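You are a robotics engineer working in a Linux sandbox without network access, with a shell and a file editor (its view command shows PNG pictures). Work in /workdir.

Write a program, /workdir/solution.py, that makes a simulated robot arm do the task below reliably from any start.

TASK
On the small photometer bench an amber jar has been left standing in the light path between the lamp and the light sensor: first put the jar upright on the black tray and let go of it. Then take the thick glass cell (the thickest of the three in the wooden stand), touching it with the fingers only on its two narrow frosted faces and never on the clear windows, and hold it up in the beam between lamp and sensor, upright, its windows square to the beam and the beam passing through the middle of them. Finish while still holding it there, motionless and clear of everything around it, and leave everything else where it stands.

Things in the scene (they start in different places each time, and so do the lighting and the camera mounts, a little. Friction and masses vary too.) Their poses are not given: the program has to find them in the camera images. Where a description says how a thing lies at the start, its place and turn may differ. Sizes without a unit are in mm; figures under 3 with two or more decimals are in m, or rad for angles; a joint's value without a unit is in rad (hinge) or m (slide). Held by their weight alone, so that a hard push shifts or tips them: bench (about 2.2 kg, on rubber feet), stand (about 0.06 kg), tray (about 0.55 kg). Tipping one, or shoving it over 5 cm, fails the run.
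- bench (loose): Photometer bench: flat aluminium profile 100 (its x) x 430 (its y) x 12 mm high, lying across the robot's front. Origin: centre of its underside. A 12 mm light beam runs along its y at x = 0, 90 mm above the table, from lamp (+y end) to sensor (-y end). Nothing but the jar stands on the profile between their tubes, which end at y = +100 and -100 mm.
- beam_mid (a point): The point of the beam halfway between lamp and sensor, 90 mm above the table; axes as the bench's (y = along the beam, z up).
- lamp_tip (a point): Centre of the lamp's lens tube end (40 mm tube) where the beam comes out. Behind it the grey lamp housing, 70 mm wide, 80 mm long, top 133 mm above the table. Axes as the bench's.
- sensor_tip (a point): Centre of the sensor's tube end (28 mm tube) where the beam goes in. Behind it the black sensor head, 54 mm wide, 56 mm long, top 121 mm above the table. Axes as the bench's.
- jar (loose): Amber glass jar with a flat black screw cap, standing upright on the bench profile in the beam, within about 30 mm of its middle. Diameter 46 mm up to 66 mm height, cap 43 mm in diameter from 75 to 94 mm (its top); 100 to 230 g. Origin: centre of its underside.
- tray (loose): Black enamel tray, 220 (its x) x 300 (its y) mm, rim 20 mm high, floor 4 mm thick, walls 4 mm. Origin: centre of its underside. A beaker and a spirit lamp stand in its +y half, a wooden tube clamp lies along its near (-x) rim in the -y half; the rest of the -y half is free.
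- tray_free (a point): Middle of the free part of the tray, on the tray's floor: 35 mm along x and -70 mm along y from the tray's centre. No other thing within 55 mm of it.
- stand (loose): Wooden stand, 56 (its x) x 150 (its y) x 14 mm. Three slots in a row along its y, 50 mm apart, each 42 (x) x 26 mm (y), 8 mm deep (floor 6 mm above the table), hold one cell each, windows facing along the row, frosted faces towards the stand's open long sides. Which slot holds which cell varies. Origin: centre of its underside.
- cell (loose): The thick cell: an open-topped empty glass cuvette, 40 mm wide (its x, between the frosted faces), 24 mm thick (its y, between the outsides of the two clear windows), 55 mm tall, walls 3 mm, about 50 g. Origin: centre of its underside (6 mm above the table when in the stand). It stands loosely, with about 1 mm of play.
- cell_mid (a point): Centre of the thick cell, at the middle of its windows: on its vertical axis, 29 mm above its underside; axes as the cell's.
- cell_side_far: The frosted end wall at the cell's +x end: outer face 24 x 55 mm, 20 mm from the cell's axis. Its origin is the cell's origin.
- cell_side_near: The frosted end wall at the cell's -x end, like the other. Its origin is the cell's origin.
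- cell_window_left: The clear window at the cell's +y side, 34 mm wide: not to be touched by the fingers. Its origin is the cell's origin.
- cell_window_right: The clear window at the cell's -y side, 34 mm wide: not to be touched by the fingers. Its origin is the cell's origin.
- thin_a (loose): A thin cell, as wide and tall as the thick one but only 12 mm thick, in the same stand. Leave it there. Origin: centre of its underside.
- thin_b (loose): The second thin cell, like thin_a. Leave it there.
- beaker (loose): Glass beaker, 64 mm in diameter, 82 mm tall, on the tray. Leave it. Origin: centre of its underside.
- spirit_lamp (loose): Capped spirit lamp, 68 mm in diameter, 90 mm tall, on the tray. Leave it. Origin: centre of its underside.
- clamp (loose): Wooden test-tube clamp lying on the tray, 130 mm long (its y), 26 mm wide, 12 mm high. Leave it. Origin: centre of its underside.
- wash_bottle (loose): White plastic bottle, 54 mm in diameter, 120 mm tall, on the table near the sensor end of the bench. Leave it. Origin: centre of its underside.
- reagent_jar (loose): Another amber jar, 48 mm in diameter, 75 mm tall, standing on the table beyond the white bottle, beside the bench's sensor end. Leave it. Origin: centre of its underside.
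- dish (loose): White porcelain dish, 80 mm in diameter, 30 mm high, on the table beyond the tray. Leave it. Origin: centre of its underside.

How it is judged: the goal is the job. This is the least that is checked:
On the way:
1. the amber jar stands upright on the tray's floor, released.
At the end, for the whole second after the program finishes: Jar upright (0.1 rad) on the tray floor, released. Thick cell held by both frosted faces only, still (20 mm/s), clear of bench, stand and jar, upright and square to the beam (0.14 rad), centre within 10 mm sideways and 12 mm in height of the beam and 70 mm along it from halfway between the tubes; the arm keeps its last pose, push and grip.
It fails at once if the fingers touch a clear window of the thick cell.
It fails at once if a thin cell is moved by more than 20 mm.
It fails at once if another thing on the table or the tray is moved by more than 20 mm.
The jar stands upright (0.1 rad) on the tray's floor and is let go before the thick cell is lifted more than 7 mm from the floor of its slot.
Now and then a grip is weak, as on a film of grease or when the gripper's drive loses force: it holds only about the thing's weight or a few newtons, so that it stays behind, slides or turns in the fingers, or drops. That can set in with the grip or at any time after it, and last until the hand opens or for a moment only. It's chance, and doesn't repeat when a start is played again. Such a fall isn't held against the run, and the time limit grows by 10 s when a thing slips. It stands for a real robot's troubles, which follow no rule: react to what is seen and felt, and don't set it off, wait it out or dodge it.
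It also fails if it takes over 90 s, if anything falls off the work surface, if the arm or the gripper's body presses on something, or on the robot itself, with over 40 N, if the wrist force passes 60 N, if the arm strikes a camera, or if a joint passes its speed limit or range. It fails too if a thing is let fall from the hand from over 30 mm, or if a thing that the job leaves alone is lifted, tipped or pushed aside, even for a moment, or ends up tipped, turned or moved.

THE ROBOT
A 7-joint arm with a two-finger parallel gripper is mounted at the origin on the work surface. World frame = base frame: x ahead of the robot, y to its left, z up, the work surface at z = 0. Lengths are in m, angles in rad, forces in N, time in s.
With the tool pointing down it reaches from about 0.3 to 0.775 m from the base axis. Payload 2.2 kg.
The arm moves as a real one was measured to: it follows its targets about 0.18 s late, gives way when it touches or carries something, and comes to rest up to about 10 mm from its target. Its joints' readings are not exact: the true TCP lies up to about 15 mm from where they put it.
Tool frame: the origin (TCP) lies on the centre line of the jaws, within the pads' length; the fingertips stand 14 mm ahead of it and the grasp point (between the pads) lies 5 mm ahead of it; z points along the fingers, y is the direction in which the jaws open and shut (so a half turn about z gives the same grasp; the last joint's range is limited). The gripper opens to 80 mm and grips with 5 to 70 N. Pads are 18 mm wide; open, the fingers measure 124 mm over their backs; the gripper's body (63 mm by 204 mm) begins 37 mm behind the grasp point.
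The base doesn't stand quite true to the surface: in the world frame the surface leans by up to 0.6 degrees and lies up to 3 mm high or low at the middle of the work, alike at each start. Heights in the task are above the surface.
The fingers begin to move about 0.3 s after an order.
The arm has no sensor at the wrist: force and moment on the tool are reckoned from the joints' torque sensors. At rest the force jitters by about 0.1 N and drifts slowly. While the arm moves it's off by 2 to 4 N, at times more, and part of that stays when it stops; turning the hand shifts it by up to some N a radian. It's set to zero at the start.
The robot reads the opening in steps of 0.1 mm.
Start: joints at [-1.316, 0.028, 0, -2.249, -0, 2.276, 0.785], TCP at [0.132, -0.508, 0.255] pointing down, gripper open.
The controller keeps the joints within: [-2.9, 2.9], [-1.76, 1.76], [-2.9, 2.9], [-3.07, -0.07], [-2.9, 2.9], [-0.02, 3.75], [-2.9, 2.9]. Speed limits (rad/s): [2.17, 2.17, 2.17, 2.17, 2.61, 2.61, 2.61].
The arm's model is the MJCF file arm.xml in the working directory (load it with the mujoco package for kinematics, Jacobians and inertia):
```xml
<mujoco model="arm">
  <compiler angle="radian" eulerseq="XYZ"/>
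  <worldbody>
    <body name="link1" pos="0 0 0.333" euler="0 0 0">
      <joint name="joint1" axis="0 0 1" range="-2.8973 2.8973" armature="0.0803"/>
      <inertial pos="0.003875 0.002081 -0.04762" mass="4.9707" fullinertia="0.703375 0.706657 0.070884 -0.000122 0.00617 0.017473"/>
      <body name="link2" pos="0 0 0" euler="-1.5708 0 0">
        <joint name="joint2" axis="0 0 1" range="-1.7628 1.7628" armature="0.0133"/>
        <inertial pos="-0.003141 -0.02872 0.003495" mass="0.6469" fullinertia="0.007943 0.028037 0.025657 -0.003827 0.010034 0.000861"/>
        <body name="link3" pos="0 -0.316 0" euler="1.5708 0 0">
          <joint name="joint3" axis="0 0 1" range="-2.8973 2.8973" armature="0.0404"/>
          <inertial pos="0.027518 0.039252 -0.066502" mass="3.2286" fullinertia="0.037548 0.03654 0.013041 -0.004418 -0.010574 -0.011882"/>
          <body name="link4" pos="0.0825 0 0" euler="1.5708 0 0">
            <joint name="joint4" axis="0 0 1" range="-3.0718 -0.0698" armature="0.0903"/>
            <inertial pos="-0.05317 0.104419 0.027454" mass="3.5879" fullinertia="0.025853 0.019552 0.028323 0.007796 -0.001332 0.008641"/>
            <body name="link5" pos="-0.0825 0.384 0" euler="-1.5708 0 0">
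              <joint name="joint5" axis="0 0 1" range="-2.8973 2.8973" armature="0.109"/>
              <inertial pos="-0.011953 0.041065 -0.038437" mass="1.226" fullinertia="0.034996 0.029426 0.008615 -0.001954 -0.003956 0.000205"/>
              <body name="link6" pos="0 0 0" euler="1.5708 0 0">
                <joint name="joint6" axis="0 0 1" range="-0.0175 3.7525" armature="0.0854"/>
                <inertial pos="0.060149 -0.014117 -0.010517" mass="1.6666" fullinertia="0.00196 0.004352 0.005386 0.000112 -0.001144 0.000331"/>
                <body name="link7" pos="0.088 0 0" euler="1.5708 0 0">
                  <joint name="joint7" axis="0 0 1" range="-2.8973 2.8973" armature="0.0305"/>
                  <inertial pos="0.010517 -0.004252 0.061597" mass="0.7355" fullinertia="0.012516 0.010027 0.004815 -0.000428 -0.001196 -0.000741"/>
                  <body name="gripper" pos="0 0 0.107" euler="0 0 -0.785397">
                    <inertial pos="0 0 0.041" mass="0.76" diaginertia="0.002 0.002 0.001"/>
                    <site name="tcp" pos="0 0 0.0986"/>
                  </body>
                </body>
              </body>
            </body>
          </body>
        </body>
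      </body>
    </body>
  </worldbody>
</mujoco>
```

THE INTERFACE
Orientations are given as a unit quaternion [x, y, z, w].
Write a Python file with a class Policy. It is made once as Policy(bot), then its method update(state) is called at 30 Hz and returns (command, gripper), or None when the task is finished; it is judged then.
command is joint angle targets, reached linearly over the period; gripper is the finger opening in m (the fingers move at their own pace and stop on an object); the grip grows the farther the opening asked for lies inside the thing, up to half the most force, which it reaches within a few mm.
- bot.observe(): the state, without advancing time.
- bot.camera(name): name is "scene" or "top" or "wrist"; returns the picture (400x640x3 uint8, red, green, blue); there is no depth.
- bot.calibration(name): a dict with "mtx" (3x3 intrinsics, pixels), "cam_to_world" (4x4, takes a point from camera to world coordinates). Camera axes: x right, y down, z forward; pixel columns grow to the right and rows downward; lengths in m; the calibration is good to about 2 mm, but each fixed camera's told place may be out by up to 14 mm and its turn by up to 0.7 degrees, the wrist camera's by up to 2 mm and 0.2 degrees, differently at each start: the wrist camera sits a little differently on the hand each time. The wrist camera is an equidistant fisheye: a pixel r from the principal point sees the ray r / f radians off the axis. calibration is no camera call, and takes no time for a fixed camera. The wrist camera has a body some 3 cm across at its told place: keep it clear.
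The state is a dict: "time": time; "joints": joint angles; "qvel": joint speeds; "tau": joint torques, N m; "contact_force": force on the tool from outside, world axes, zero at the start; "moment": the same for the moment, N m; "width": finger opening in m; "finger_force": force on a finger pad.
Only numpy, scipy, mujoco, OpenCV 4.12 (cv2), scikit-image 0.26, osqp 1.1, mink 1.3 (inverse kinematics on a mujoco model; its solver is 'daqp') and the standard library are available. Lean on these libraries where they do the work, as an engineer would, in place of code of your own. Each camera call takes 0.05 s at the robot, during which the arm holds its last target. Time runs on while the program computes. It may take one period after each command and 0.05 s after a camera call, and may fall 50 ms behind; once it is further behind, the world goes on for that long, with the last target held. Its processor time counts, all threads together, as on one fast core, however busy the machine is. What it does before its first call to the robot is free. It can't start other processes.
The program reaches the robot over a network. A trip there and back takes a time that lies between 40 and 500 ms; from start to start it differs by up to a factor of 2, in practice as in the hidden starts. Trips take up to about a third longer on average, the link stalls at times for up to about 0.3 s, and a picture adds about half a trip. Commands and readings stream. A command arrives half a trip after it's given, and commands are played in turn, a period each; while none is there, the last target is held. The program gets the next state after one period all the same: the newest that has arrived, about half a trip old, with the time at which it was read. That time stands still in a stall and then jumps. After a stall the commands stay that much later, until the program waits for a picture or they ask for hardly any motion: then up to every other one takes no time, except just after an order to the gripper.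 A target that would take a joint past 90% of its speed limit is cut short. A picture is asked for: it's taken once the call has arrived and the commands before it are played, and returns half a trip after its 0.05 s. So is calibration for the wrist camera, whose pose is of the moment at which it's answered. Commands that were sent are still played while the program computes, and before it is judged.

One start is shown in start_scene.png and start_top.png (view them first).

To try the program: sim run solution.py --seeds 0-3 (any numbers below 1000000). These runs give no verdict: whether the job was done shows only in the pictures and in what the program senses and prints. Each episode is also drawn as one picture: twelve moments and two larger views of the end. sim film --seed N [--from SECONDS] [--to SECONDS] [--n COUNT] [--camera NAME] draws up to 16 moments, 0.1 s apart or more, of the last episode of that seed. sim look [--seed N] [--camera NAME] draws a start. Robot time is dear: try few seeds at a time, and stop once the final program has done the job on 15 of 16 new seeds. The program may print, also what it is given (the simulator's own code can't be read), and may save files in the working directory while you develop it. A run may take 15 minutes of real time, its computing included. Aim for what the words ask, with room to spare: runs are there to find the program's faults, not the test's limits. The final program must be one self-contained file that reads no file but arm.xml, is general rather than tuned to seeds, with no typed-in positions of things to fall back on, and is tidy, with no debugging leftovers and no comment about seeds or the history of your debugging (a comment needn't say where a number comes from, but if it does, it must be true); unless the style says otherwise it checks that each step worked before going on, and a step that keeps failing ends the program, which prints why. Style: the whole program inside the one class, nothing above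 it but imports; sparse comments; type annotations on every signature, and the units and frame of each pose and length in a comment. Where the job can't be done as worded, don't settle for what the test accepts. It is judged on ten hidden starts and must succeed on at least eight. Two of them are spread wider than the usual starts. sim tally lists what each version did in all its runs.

View /workdir/start_scene.png

View /workdir/start_top.png

```bash
cd /workdir; ls -la; sim --help; sim run --help; sim look --help; sim film --help; nproc; python -V
```

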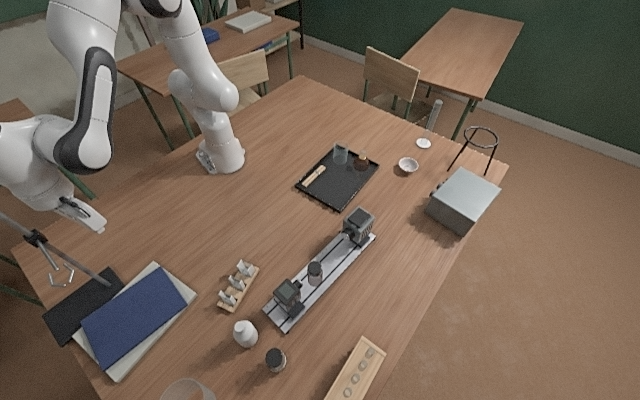

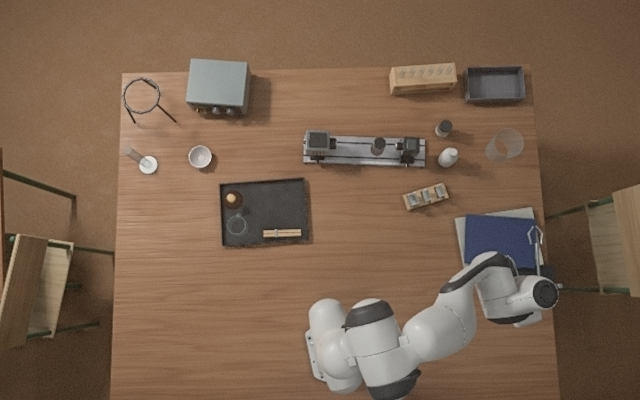

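```text
total 740
drwxr-xr-x  3 agent agent   4096 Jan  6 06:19 .
drwxr-xr-x 23 root  root    4096 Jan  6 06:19 ..
-rw-r--r--  1 agent agent   2544 Jan  1  1970 arm.xml
drwxr-xr-x  2 agent agent   4096 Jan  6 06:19 pics
-rw-r--r--  1 agent agent 395898 Jan  1  1970 start_scene.png
-rw-r--r--  1 agent agent 340097 Jan  1  1970 start_top.png
usage: sim [-h] {run,look,film,tally} ...

positional arguments:
  {run,look,film,tally}

options:
  -h, --help            show this help message and exit
usage: sim run [-h] [--seeds SEEDS] [--film] program

positional arguments:
  program

options:
  -h, --help     show this help message and exit
  --seeds SEEDS
  --film
usage: sim look [-h] [--seed SEED] [--camera CAMERA]

options:
  -h, --help       show this help message and exit
  --seed SEED
  --camera CAMERA
usage: sim film [-h] [--seed SEED] [--from START] [--to STOP] [--n N]
                [--camera CAMERA]

options:
  -h, --help       show this help message and exit
  --seed SEED
  --from START
  --to STOP
  --n N
  --camera CAMERA
4
Python 3.13.15
```

```bash
cd /workdir; for s in 0 1 2 3 4 5; do sim look --seed $s --camera top; done; sim look --seed 0 --camera wrist; sim look --seed 0 --camera scene; sim look --seed 0; ls pics; sim tally; python -c "import matplotlib, PIL; print('ok')"
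```

```text
picture: /workdir/pics/look_1.png
picture: /workdir/pics/look_2.png
picture: /workdir/pics/look_3.png
picture: /workdir/pics/look_4.png
picture: /workdir/pics/look_5.png
picture: /workdir/pics/look_6.png
picture: /workdir/pics/look_7.png
picture: /workdir/pics/look_8.png
picture: /workdir/pics/look_9.png
look_1.png
look_2.png
look_3.png
look_4.png
look_5.png
look_6.png
look_7.png
look_8.png
look_9.png
no runs yet
Traceback (most recent call last):
  File "<string>", line 1, in <module>
    import matplotlib, PIL; print('ok')
    ^^^^^^^^^^^^^^^^^^^^^^
ModuleNotFoundError: No module named 'matplotlib'
```

```bash
cd /workdir; python -c "
import cv2,numpy as np
ims=[cv2.imread(f'pics/look_{i}.png') for i in range(1,10)]
print([i.shape for i in ims])
cv2.imwrite('m.png',np.vstack([np.hstack(ims[0:2]),np.hstack(ims[2:4]),np.hstack(ims[4:6]),np.hstack(ims[6:8])]))
"
```

View /workdir/m.png

```text
[(400, 640, 3), (400, 640, 3), (400, 640, 3), (400, 640, 3), (400, 640, 3), (400, 640, 3), (400, 640, 3), (400, 640, 3), (400, 640, 3)]
```

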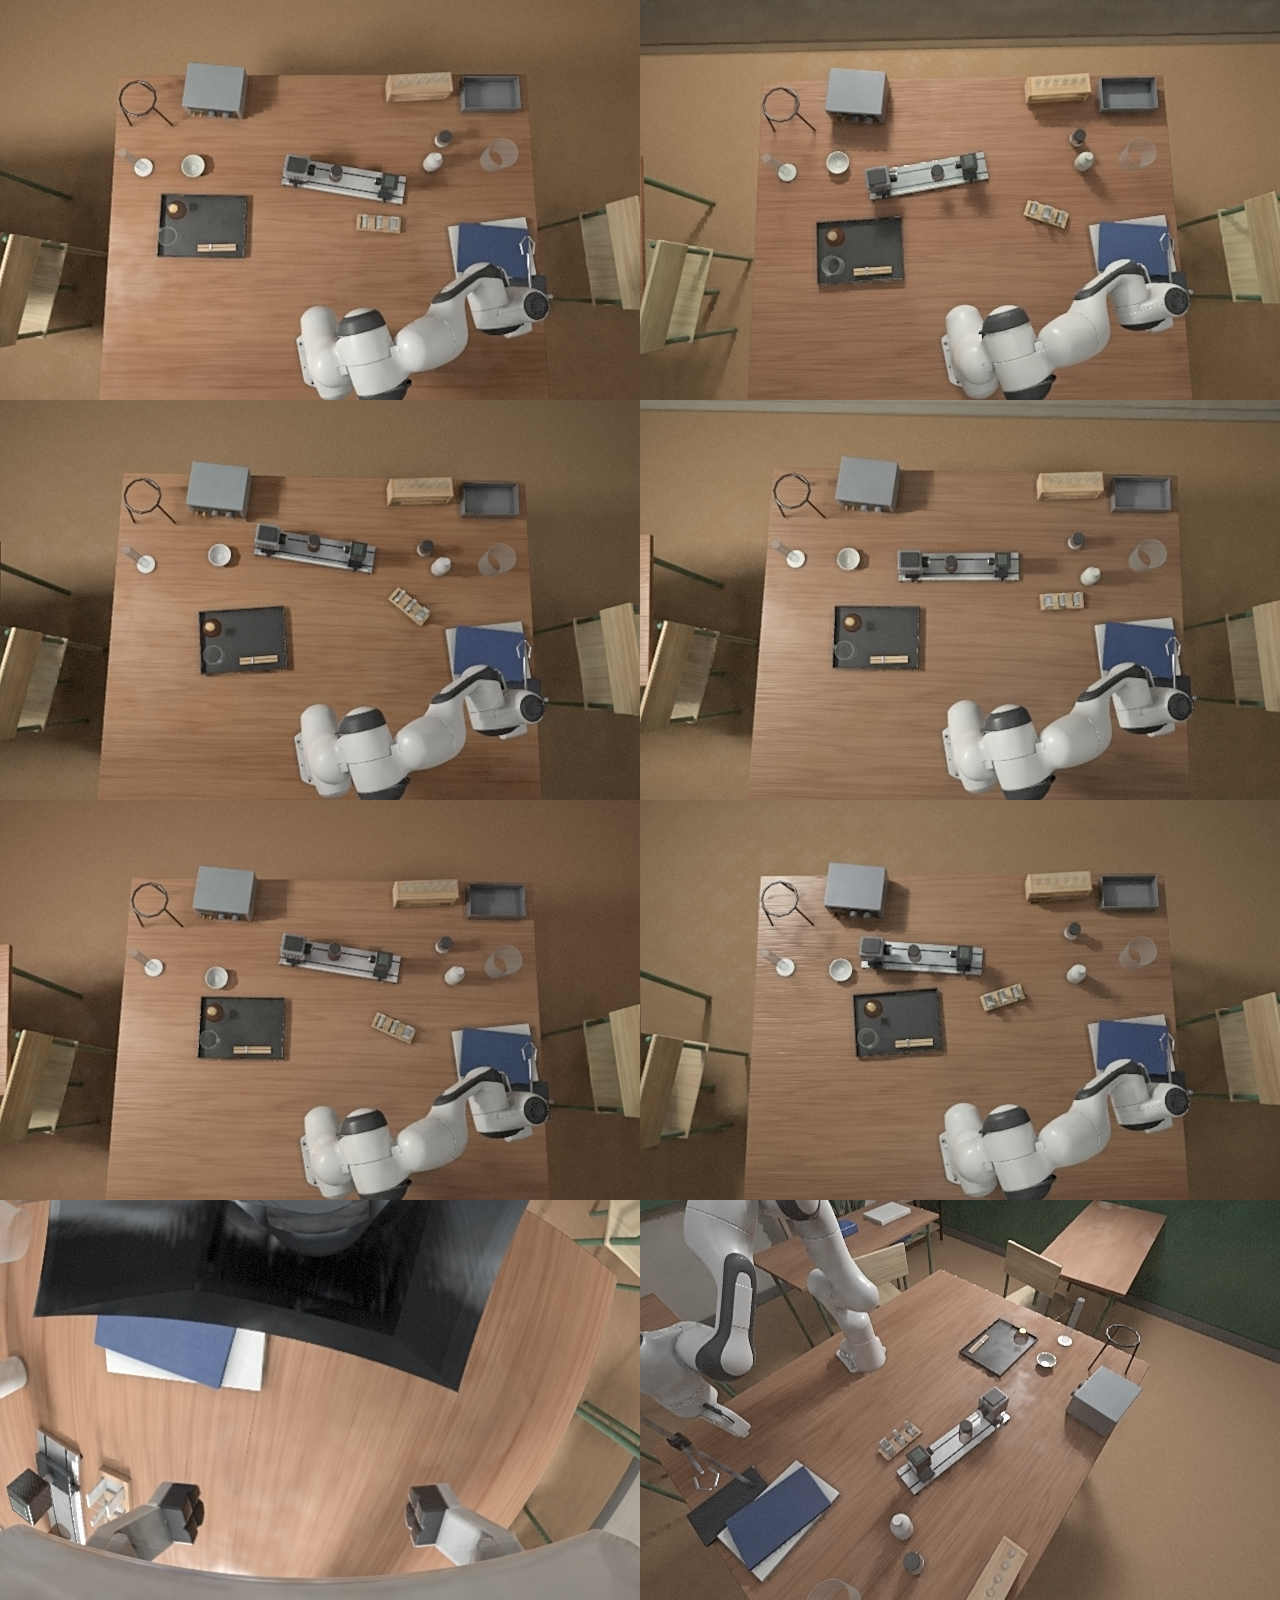

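```bash
cd /workdir; mkdir -p dev data; cat > dev/p0.py <<'E'
import numpy as np, pickle, time, os
class Policy:
    def __init__(s,bot):
        s.bot=bot; np.set_printoptions(precision=4,suppress=True)
        st=bot.observe(); print(st)
        d={'st':st}
        for n in ['top','scene','wrist']:
            d[n]=(bot.camera(n),bot.calibration(n)); print(n,d[n][1],bot.observe()['time'])
        pickle.dump(d,open(f'/workdir/data/p0_{int(time.time()*1000)}.pk','wb'))
    def update(s,st): return None
E
sim run dev/p0.py --seeds 0-1; ls data pics
```

```text
seed 0: ran (2.38 s)
  peaks (forces smoothed over 0.04 s; joint_speed as a share of its limit): {'wrist_N': 0.08, 'joint_speed': 0.0}
  printed:
    {'time': 0.0, 'joints': array([-1.3161,  0.0263,  0.0001, -2.2484,  0.    ,  2.2762,  0.7854]), 'qvel': array([-0.001 , -0.0002, -0.0006,  0.0007,  0.0005,  0.0009, -0.0001]), 'tau': array([  0.1143, -29.0812,   0.176 ,  20.5977,   0.4663,   2.2096,
             0.1724]), 'contact_force': array([0., 0., 0.]), 'moment': array([-0.0015, -0.001 , -0.0023]), 'finger_force': 0.0, 'width': 0.080478}
    top {'mtx': array([[528.2628,   0.    , 317.2113],
           [  0.    , 528.2628, 198.8623],
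           [  0.    ,   0.    ,   1.    ]]), 'cam_to_world': array([[-0.013 , -0.9872,  0.1592,  0.1931],
           [-0.9999,  0.012 , -0.007 ,  0.0356],
           [ 0.005 , -0.1592, -0.9872,  1.847 ],
           [ 0.    ,  0.    ,  0.    ,  1.    ]])} 0.2083
    scene {'mtx': array([[282.269 ,   0.    , 317.3568],
           [  0.    , 282.269 , 200.0429],
           [  0.    ,   0.    ,   1.    ]]), 'cam_to_world': array([[ 0.778 ,  0.502 , -0.3776,  0.8407],
           [ 0.6282, -0.626 ,  0.462 , -0.4272],
           [-0.0045, -0.5967, -0.8025,  0.891 ],
           [ 0.    ,  0.    ,  0.    ,  1.    ]])} 0.5417
    wrist {'mtx': array([[309.7069,   0.    , 316.9063],
           [  0.    , 309.7069, 196.9392],
           [  0.    ,   0.    ,   1.    ]]), 'cam_to_world': array([[-0.9677, -0.2369, -0.0863,  0.1459],
           [-0.2521,  0.9092,  0.3313, -0.5831],
           [-0.    ,  0.3424, -0.9396,  0.3339],
           [ 0.    ,  0.    ,  0.    ,  1.    ]])} 1.0083
seed 1: ran (2.63 s)
  peaks (forces smoothed over 0.04 s; joint_speed as a share of its limit): {'wrist_N': 0.08, 'joint_speed': 0.0}
  printed:
    {'time': 0.0, 'joints': array([-1.3161,  0.0263,  0.0001, -2.2484,  0.    ,  2.2762,  0.7854]), 'qvel': array([-0.0009,  0.0002,  0.0014,  0.0016,  0.0006,  0.0001,  0.0002]), 'tau': array([  0.1177, -29.0563,   0.1879,  20.6273,   0.4884,   2.2191,
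             0.172 ]), 'contact_force': array([0., 0., 0.]), 'moment': array([ 0.0023, -0.0052,  0.0015]), 'finger_force': 0.0, 'width': 0.080478}
    top {'mtx': array([[528.2628,   0.    , 317.2113],
           [  0.    , 528.2628, 198.8623],
           [  0.    ,   0.    ,   1.    ]]), 'cam_to_world': array([[-0.0197, -0.9861,  0.165 ,  0.1658],
           [-0.9998,  0.0203,  0.0025,  0.0493],
           [-0.0058, -0.1649, -0.9863,  1.8618],
           [ 0.    ,  0.    ,  0.    ,  1.    ]])} 0.2583
    scene {'mtx': array([[282.269 ,   0.    , 317.3568],
           [  0.    , 282.269 , 200.0429],
           [  0.    ,   0.    ,   1.    ]]), 'cam_to_world': array([[ 0.7889,  0.4812, -0.3822,  0.8468],
           [ 0.6145, -0.6139,  0.4955, -0.4465],
           [ 0.0038, -0.6257, -0.78  ,  0.845 ],
           [ 0.    ,  0.    ,  0.    ,  1.    ]])} 0.6333
    wrist {'mtx': array([[309.7069,   0.    , 316.9063],
           [  0.    , 309.7069, 196.9392],
           [  0.    ,   0.    ,   1.    ]]), 'cam_to_world': array([[-0.9677, -0.2369, -0.0863,  0.1459],
           [-0.2521,  0.9092,  0.3313, -0.5831],
           [-0.    ,  0.3424, -0.9396,  0.3339],
           [ 0.    ,  0.    ,  0.    ,  1.    ]])} 1.225
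2 run
data:
p0_1799216433164.pk
p0_1799216433428.pk

pics:
look_1.png
look_2.png
look_3.png
look_4.png
look_5.png
look_6.png
look_7.png
look_8.png
look_9.png
```

```bash
cd /workdir; cat > dev/a0.py <<'E'
import numpy as np, pickle, glob, cv2, mujoco
np.set_printoptions(precision=4,suppress=True)
m=mujoco.MjModel.from_xml_path('arm.xml'); d=mujoco.MjData(m)
out=[]
for f in sorted(glob.glob('data/p0_*')):
    D=pickle.load(open(f,'rb'))
    d.qpos[:]=D['st']['joints']; mujoco.mj_kinematics(m,d)
    T=np.eye(4);T[:3,:3]=d.site_xmat[0].reshape(3,3);T[:3,3]=d.site_xpos[0]
    print(T,'\n',np.linalg.inv(T)@D['wrist'][1]['cam_to_world'])
    row=[]
    for c in ['top','scene']:
        im,cal=D[c]
        X,Y=np.meshgrid(np.arange(0.9,0.1,-0.002),np.arange(0.75,-0.65,-0.002),indexing='ij')
        P=np.stack([X,Y,0*X+0.012],-1); W=cal['cam_to_world']; p=(P-W[:3,3])@W[:3,:3]; uv=(p/p[...,2:])@cal['mtx'].T
        row.append(cv2.remap(im[...,::-1],uv[...,0].astype('f4'),uv[...,1].astype('f4'),cv2.INTER_CUBIC))
    out.append(np.hstack(row))
cv2.imwrite('m.png',np.vstack(out))
E
python dev/a0.py; for s in $(seq 6 29); do sim look --seed $s --camera top >/dev/null; done; ls pics | wc -l
```

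View /workdir/m.png

```text
[[ 0.252  -0.9677  0.0004  0.1324]
 [-0.9677 -0.252  -0.0015 -0.5083]
 [ 0.0015 -0.     -1.      0.2556]
 [ 0.      0.      0.      1.    ]] 
 [[ 0.     -0.939  -0.3438  0.076 ]
 [ 1.      0.      0.      0.0058]
 [ 0.     -0.3438  0.939  -0.0782]
 [ 0.      0.      0.      1.    ]]
[[ 0.252  -0.9677  0.0004  0.1324]
 [-0.9677 -0.252  -0.0015 -0.5083]
 [ 0.0015 -0.     -1.      0.2556]
 [ 0.      0.      0.      1.    ]] 
 [[ 0.     -0.939  -0.3438  0.076 ]
 [ 1.      0.      0.      0.0058]
 [ 0.     -0.3438  0.939  -0.0782]
 [ 0.      0.      0.      1.    ]]
33
```

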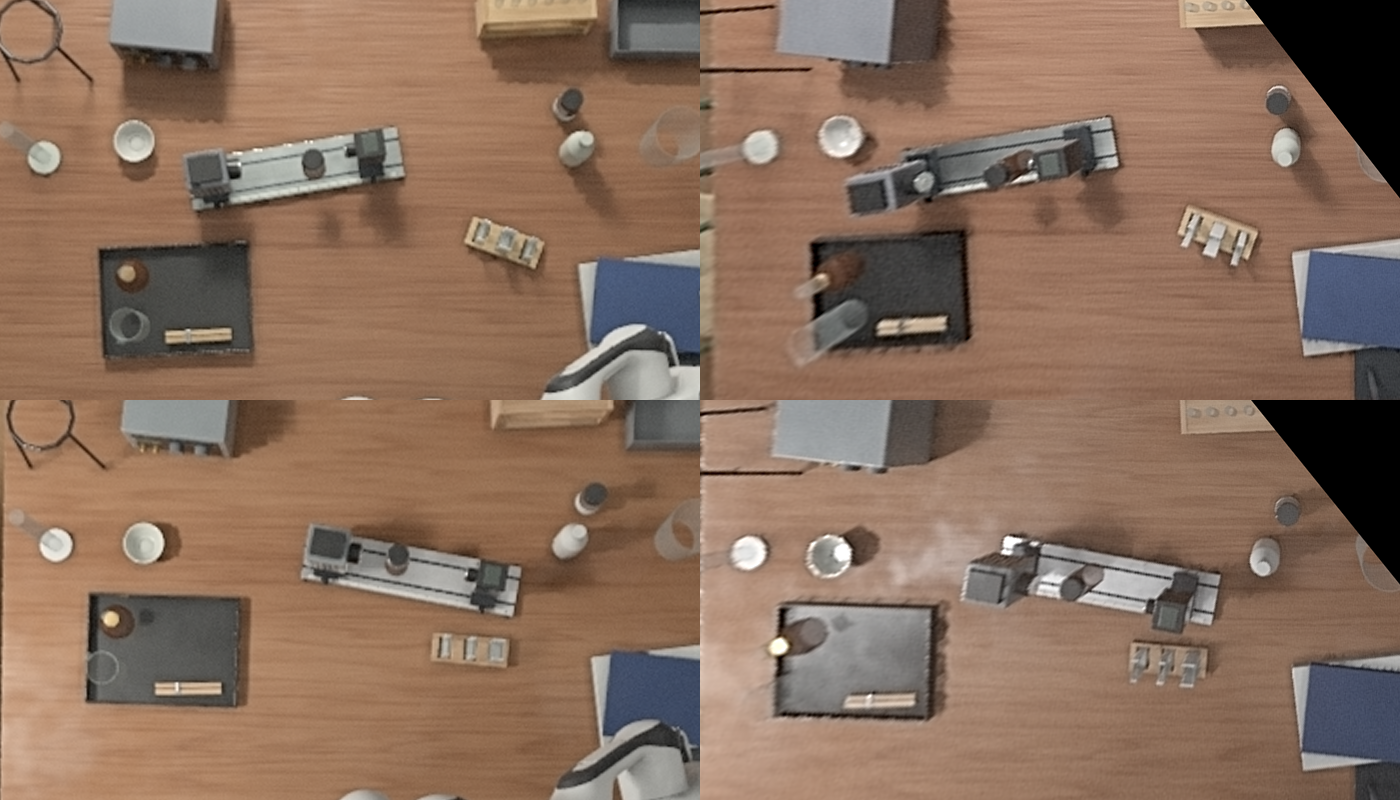

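```bash
cd /workdir; cat > dev/a1.py <<'E'
import numpy as np, pickle, glob, cv2, time
np.set_printoptions(precision=3,suppress=True)
cal=pickle.load(open(sorted(glob.glob('data/p0_*'))[0],'rb'))['top'][1]
def coarse(im,cal):
    res=0.004
    xs,ys=np.arange(0.12,0.88,res),np.arange(-0.65,0.7,res)
    X,Y=np.meshgrid(xs,ys)
    P=np.stack([X,Y,0*X+0.012],-1); W=cal['cam_to_world']; p=(P-W[:3,3])@W[:3,:3]; uv=((p/p[...,2:])@cal['mtx'].T).astype('f4')
    o=cv2.remap(im,uv[...,0],uv[...,1],cv2.INTER_LINEAR)
    L=np.log(cv2.GaussianBlur(o.astype('f4'),(0,0),0.7)+4)
    red=L[...,0]-L[...,1]; yel=L[...,1]-L[...,2]; lum=L[...,1]
    r0=np.median(red); l0=np.median(lum)
    odd=np.clip((r0-red)/(0.5*r0),0,1)
    dark=odd*np.clip((l0+0.3-lum)/0.3,0,1)
    wood=odd*np.clip((lum-l0+0.2)/0.3,0,1)
    out={}
    for name,f,(w,h),ring in [('bench',odd,(0.1,0.43),0.016),('tray',odd,(0.22,0.3),0.016),('stand',wood,(0.056,0.15),0.016)]:
        best=(-9,)
        n=int((np.hypot(w,h)/2+ring)/res)+2
        gx,gy=np.meshgrid(np.arange(-n,n+1)*res,np.arange(-n,n+1)*res)
        for a in np.arange(-1.2,1.21,0.06):
            dist=np.maximum(abs(gx*np.cos(a)+gy*np.sin(a))-w/2,abs(-gx*np.sin(a)+gy*np.cos(a))-h/2)
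            i=(dist<0).astype('f4'); r=((dist>0.003)&(dist<ring)).astype('f4')
            s=cv2.filter2D(f,-1,i/i.sum())-cv2.filter2D(odd,-1,r/r.sum())
            s[np.hypot(X,Y)>0.78]=-9
            k=np.unravel_index(s.argmax(),s.shape)
            if s[k]>best[0]: best=(s[k],X[k],Y[k],a)
        out[name]=np.array(best)
        c=np.array([[-1,-1],[1,-1],[1,1],[-1,1]])*[w/2,h/2]; a=best[3]
        c=c@np.array([[np.cos(a),np.sin(a)],[-np.sin(a),np.cos(a)]])+best[1:3]
        cv2.polylines(o,[np.round((c-[xs[0],ys[0]])/res).astype('i4')],True,(0,255,0))
    return out,o,odd
ims=[]
for i in list(range(1,7))+list(range(10,34)):
    t=time.process_time()
    out,o,odd=coarse(cv2.imread(f'pics/look_{i}.png')[...,::-1],cal)
    print(i,*out.values(),round(time.process_time()-t,2))
    ims.append(o[::-1,::-1,::-1].transpose(1,0,2))
cv2.imwrite('m.png',np.vstack([np.hstack(ims[i:i+5]) for i in range(0,30,5)]))
E
python dev/a1.py
```

View /workdir/m.png

```text
1 [ 0.774  0.54  -0.042 -0.18 ] [0.639 0.388 0.458 0.   ] [ 0.803  0.384 -0.158 -0.12 ] 0.95
2 [0.693 0.564 0.162 0.18 ] [0.783 0.3   0.398 0.06 ] [ 0.886  0.416 -0.258 -0.36 ] 1.19
3 [ 0.782  0.656  0.062 -0.18 ] [0.699 0.336 0.318 0.   ] [ 0.811  0.444 -0.27  -0.72 ] 1.07
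4 [0.803 0.592 0.05  0.   ] [0.73  0.348 0.342 0.   ] [ 0.875  0.464 -0.314  0.   ] 0.91
5 [ 0.817  0.616 -0.03  -0.18 ] [0.748 0.38  0.326 0.   ] [ 0.741  0.368 -0.21  -0.42 ] 0.92
6 [ 0.648  0.628  0.178 -0.06 ] [0.72  0.396 0.266 0.06 ] [ 0.896  0.48  -0.102  0.3  ] 0.94
10 [ 0.745  0.576  0.09  -0.06 ] [0.762 0.396 0.466 0.   ] [ 0.858  0.368 -0.27   0.   ] 0.97
11 [ 0.726  0.616  0.01  -0.12 ] [0.743 0.44  0.226 0.   ] [ 0.834  0.456 -0.21   0.   ] 0.93
12 [0.686 0.656 0.146 0.06 ] [ 0.711  0.428  0.262 -0.12 ] [ 0.849  0.4   -0.286 -0.54 ] 0.94
13 [0.832 0.584 0.05  0.12 ] [0.709 0.408 0.434 0.06 ] [ 0.755  0.456 -0.258 -0.06 ] 0.94
14 [ 0.759  0.696 -0.03  -0.18 ] [ 0.785  0.504  0.306 -0.06 ] [ 0.857  0.536 -0.15   0.18 ] 0.95
15 [ 0.78   0.512  0.094 -0.18 ] [ 0.733  0.34   0.39  -0.06 ] [ 0.769  0.4   -0.25  -0.42 ] 1.28
16 [ 0.64   0.572  0.198 -0.18 ] [0.676 0.388 0.47  0.06 ] [ 0.889  0.552 -0.214  0.3  ] 0.93
17 [ 0.724  0.632  0.014 -0.06 ] [0.758 0.396 0.246 0.06 ] [ 0.871  0.492 -0.222  0.06 ] 1.06
18 [ 0.766  0.56  -0.054  0.06 ] [ 0.584  0.492  0.438 -0.12 ] [ 0.814  0.432 -0.294 -0.66 ] 0.99
19 [ 0.762  0.676  0.01  -0.18 ] [0.743 0.396 0.478 0.   ] [ 0.819  0.384 -0.178 -0.3  ] 1.08
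20 [ 0.79   0.588  0.042 -0.06 ] [0.789 0.36  0.23  0.06 ] [ 0.819  0.44  -0.178  0.36 ] 1.06
21 [ 0.67   0.656 -0.166 -0.06 ] [0.753 0.408 0.282 0.   ] [ 0.898  0.52  -0.326  0.18 ] 0.99
22 [ 0.777  0.62  -0.002 -0.18 ] [ 0.725  0.432  0.366 -0.12 ] [ 0.824  0.424 -0.23   0.18 ] 0.98
23 [ 0.756  0.632  0.094 -0.18 ] [0.697 0.408 0.394 0.   ] [ 0.737  0.504 -0.206 -0.18 ] 0.97
24 [ 0.84   0.532 -0.03   0.   ] [0.729 0.336 0.358 0.   ] [ 0.746  0.38  -0.278 -0.54 ] 1.01
25 [ 0.727  0.6    0.154 -0.18 ] [0.654 0.408 0.402 0.   ] [ 0.789  0.388 -0.246 -0.18 ] 1.22
26 [ 0.679  0.66  -0.042  0.06 ] [0.742 0.404 0.39  0.   ] [ 0.858  0.368 -0.218 -0.3  ] 1.24
27 [ 0.809  0.588  0.062 -0.18 ] [ 0.639  0.36   0.366 -0.12 ] [ 0.844  0.448 -0.306 -0.54 ] 1.12
28 [0.768 0.684 0.062 0.   ] [0.613 0.352 0.426 0.   ] [ 0.888  0.5   -0.226  0.18 ] 0.99
29 [ 0.784  0.64  -0.11   0.   ] [0.739 0.34  0.402 0.   ] [ 0.804  0.408 -0.154  0.12 ] 1.0
30 [0.737 0.664 0.074 0.06 ] [ 0.689  0.36   0.398 -0.12 ] [ 0.797  0.424 -0.174 -0.06 ] 0.95
31 [ 0.773  0.66   0.074 -0.12 ] [0.76  0.396 0.234 0.   ] [ 0.829  0.42  -0.11  -0.3  ] 1.01
32 [ 0.764  0.568  0.07  -0.18 ] [0.789 0.388 0.334 0.   ] [ 0.872  0.32  -0.29  -0.12 ] 1.0
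33 [ 0.763  0.624 -0.09  -0.06 ] [0.725 0.444 0.286 0.   ] [ 0.839  0.376 -0.27  -0.3  ] 1.04
```

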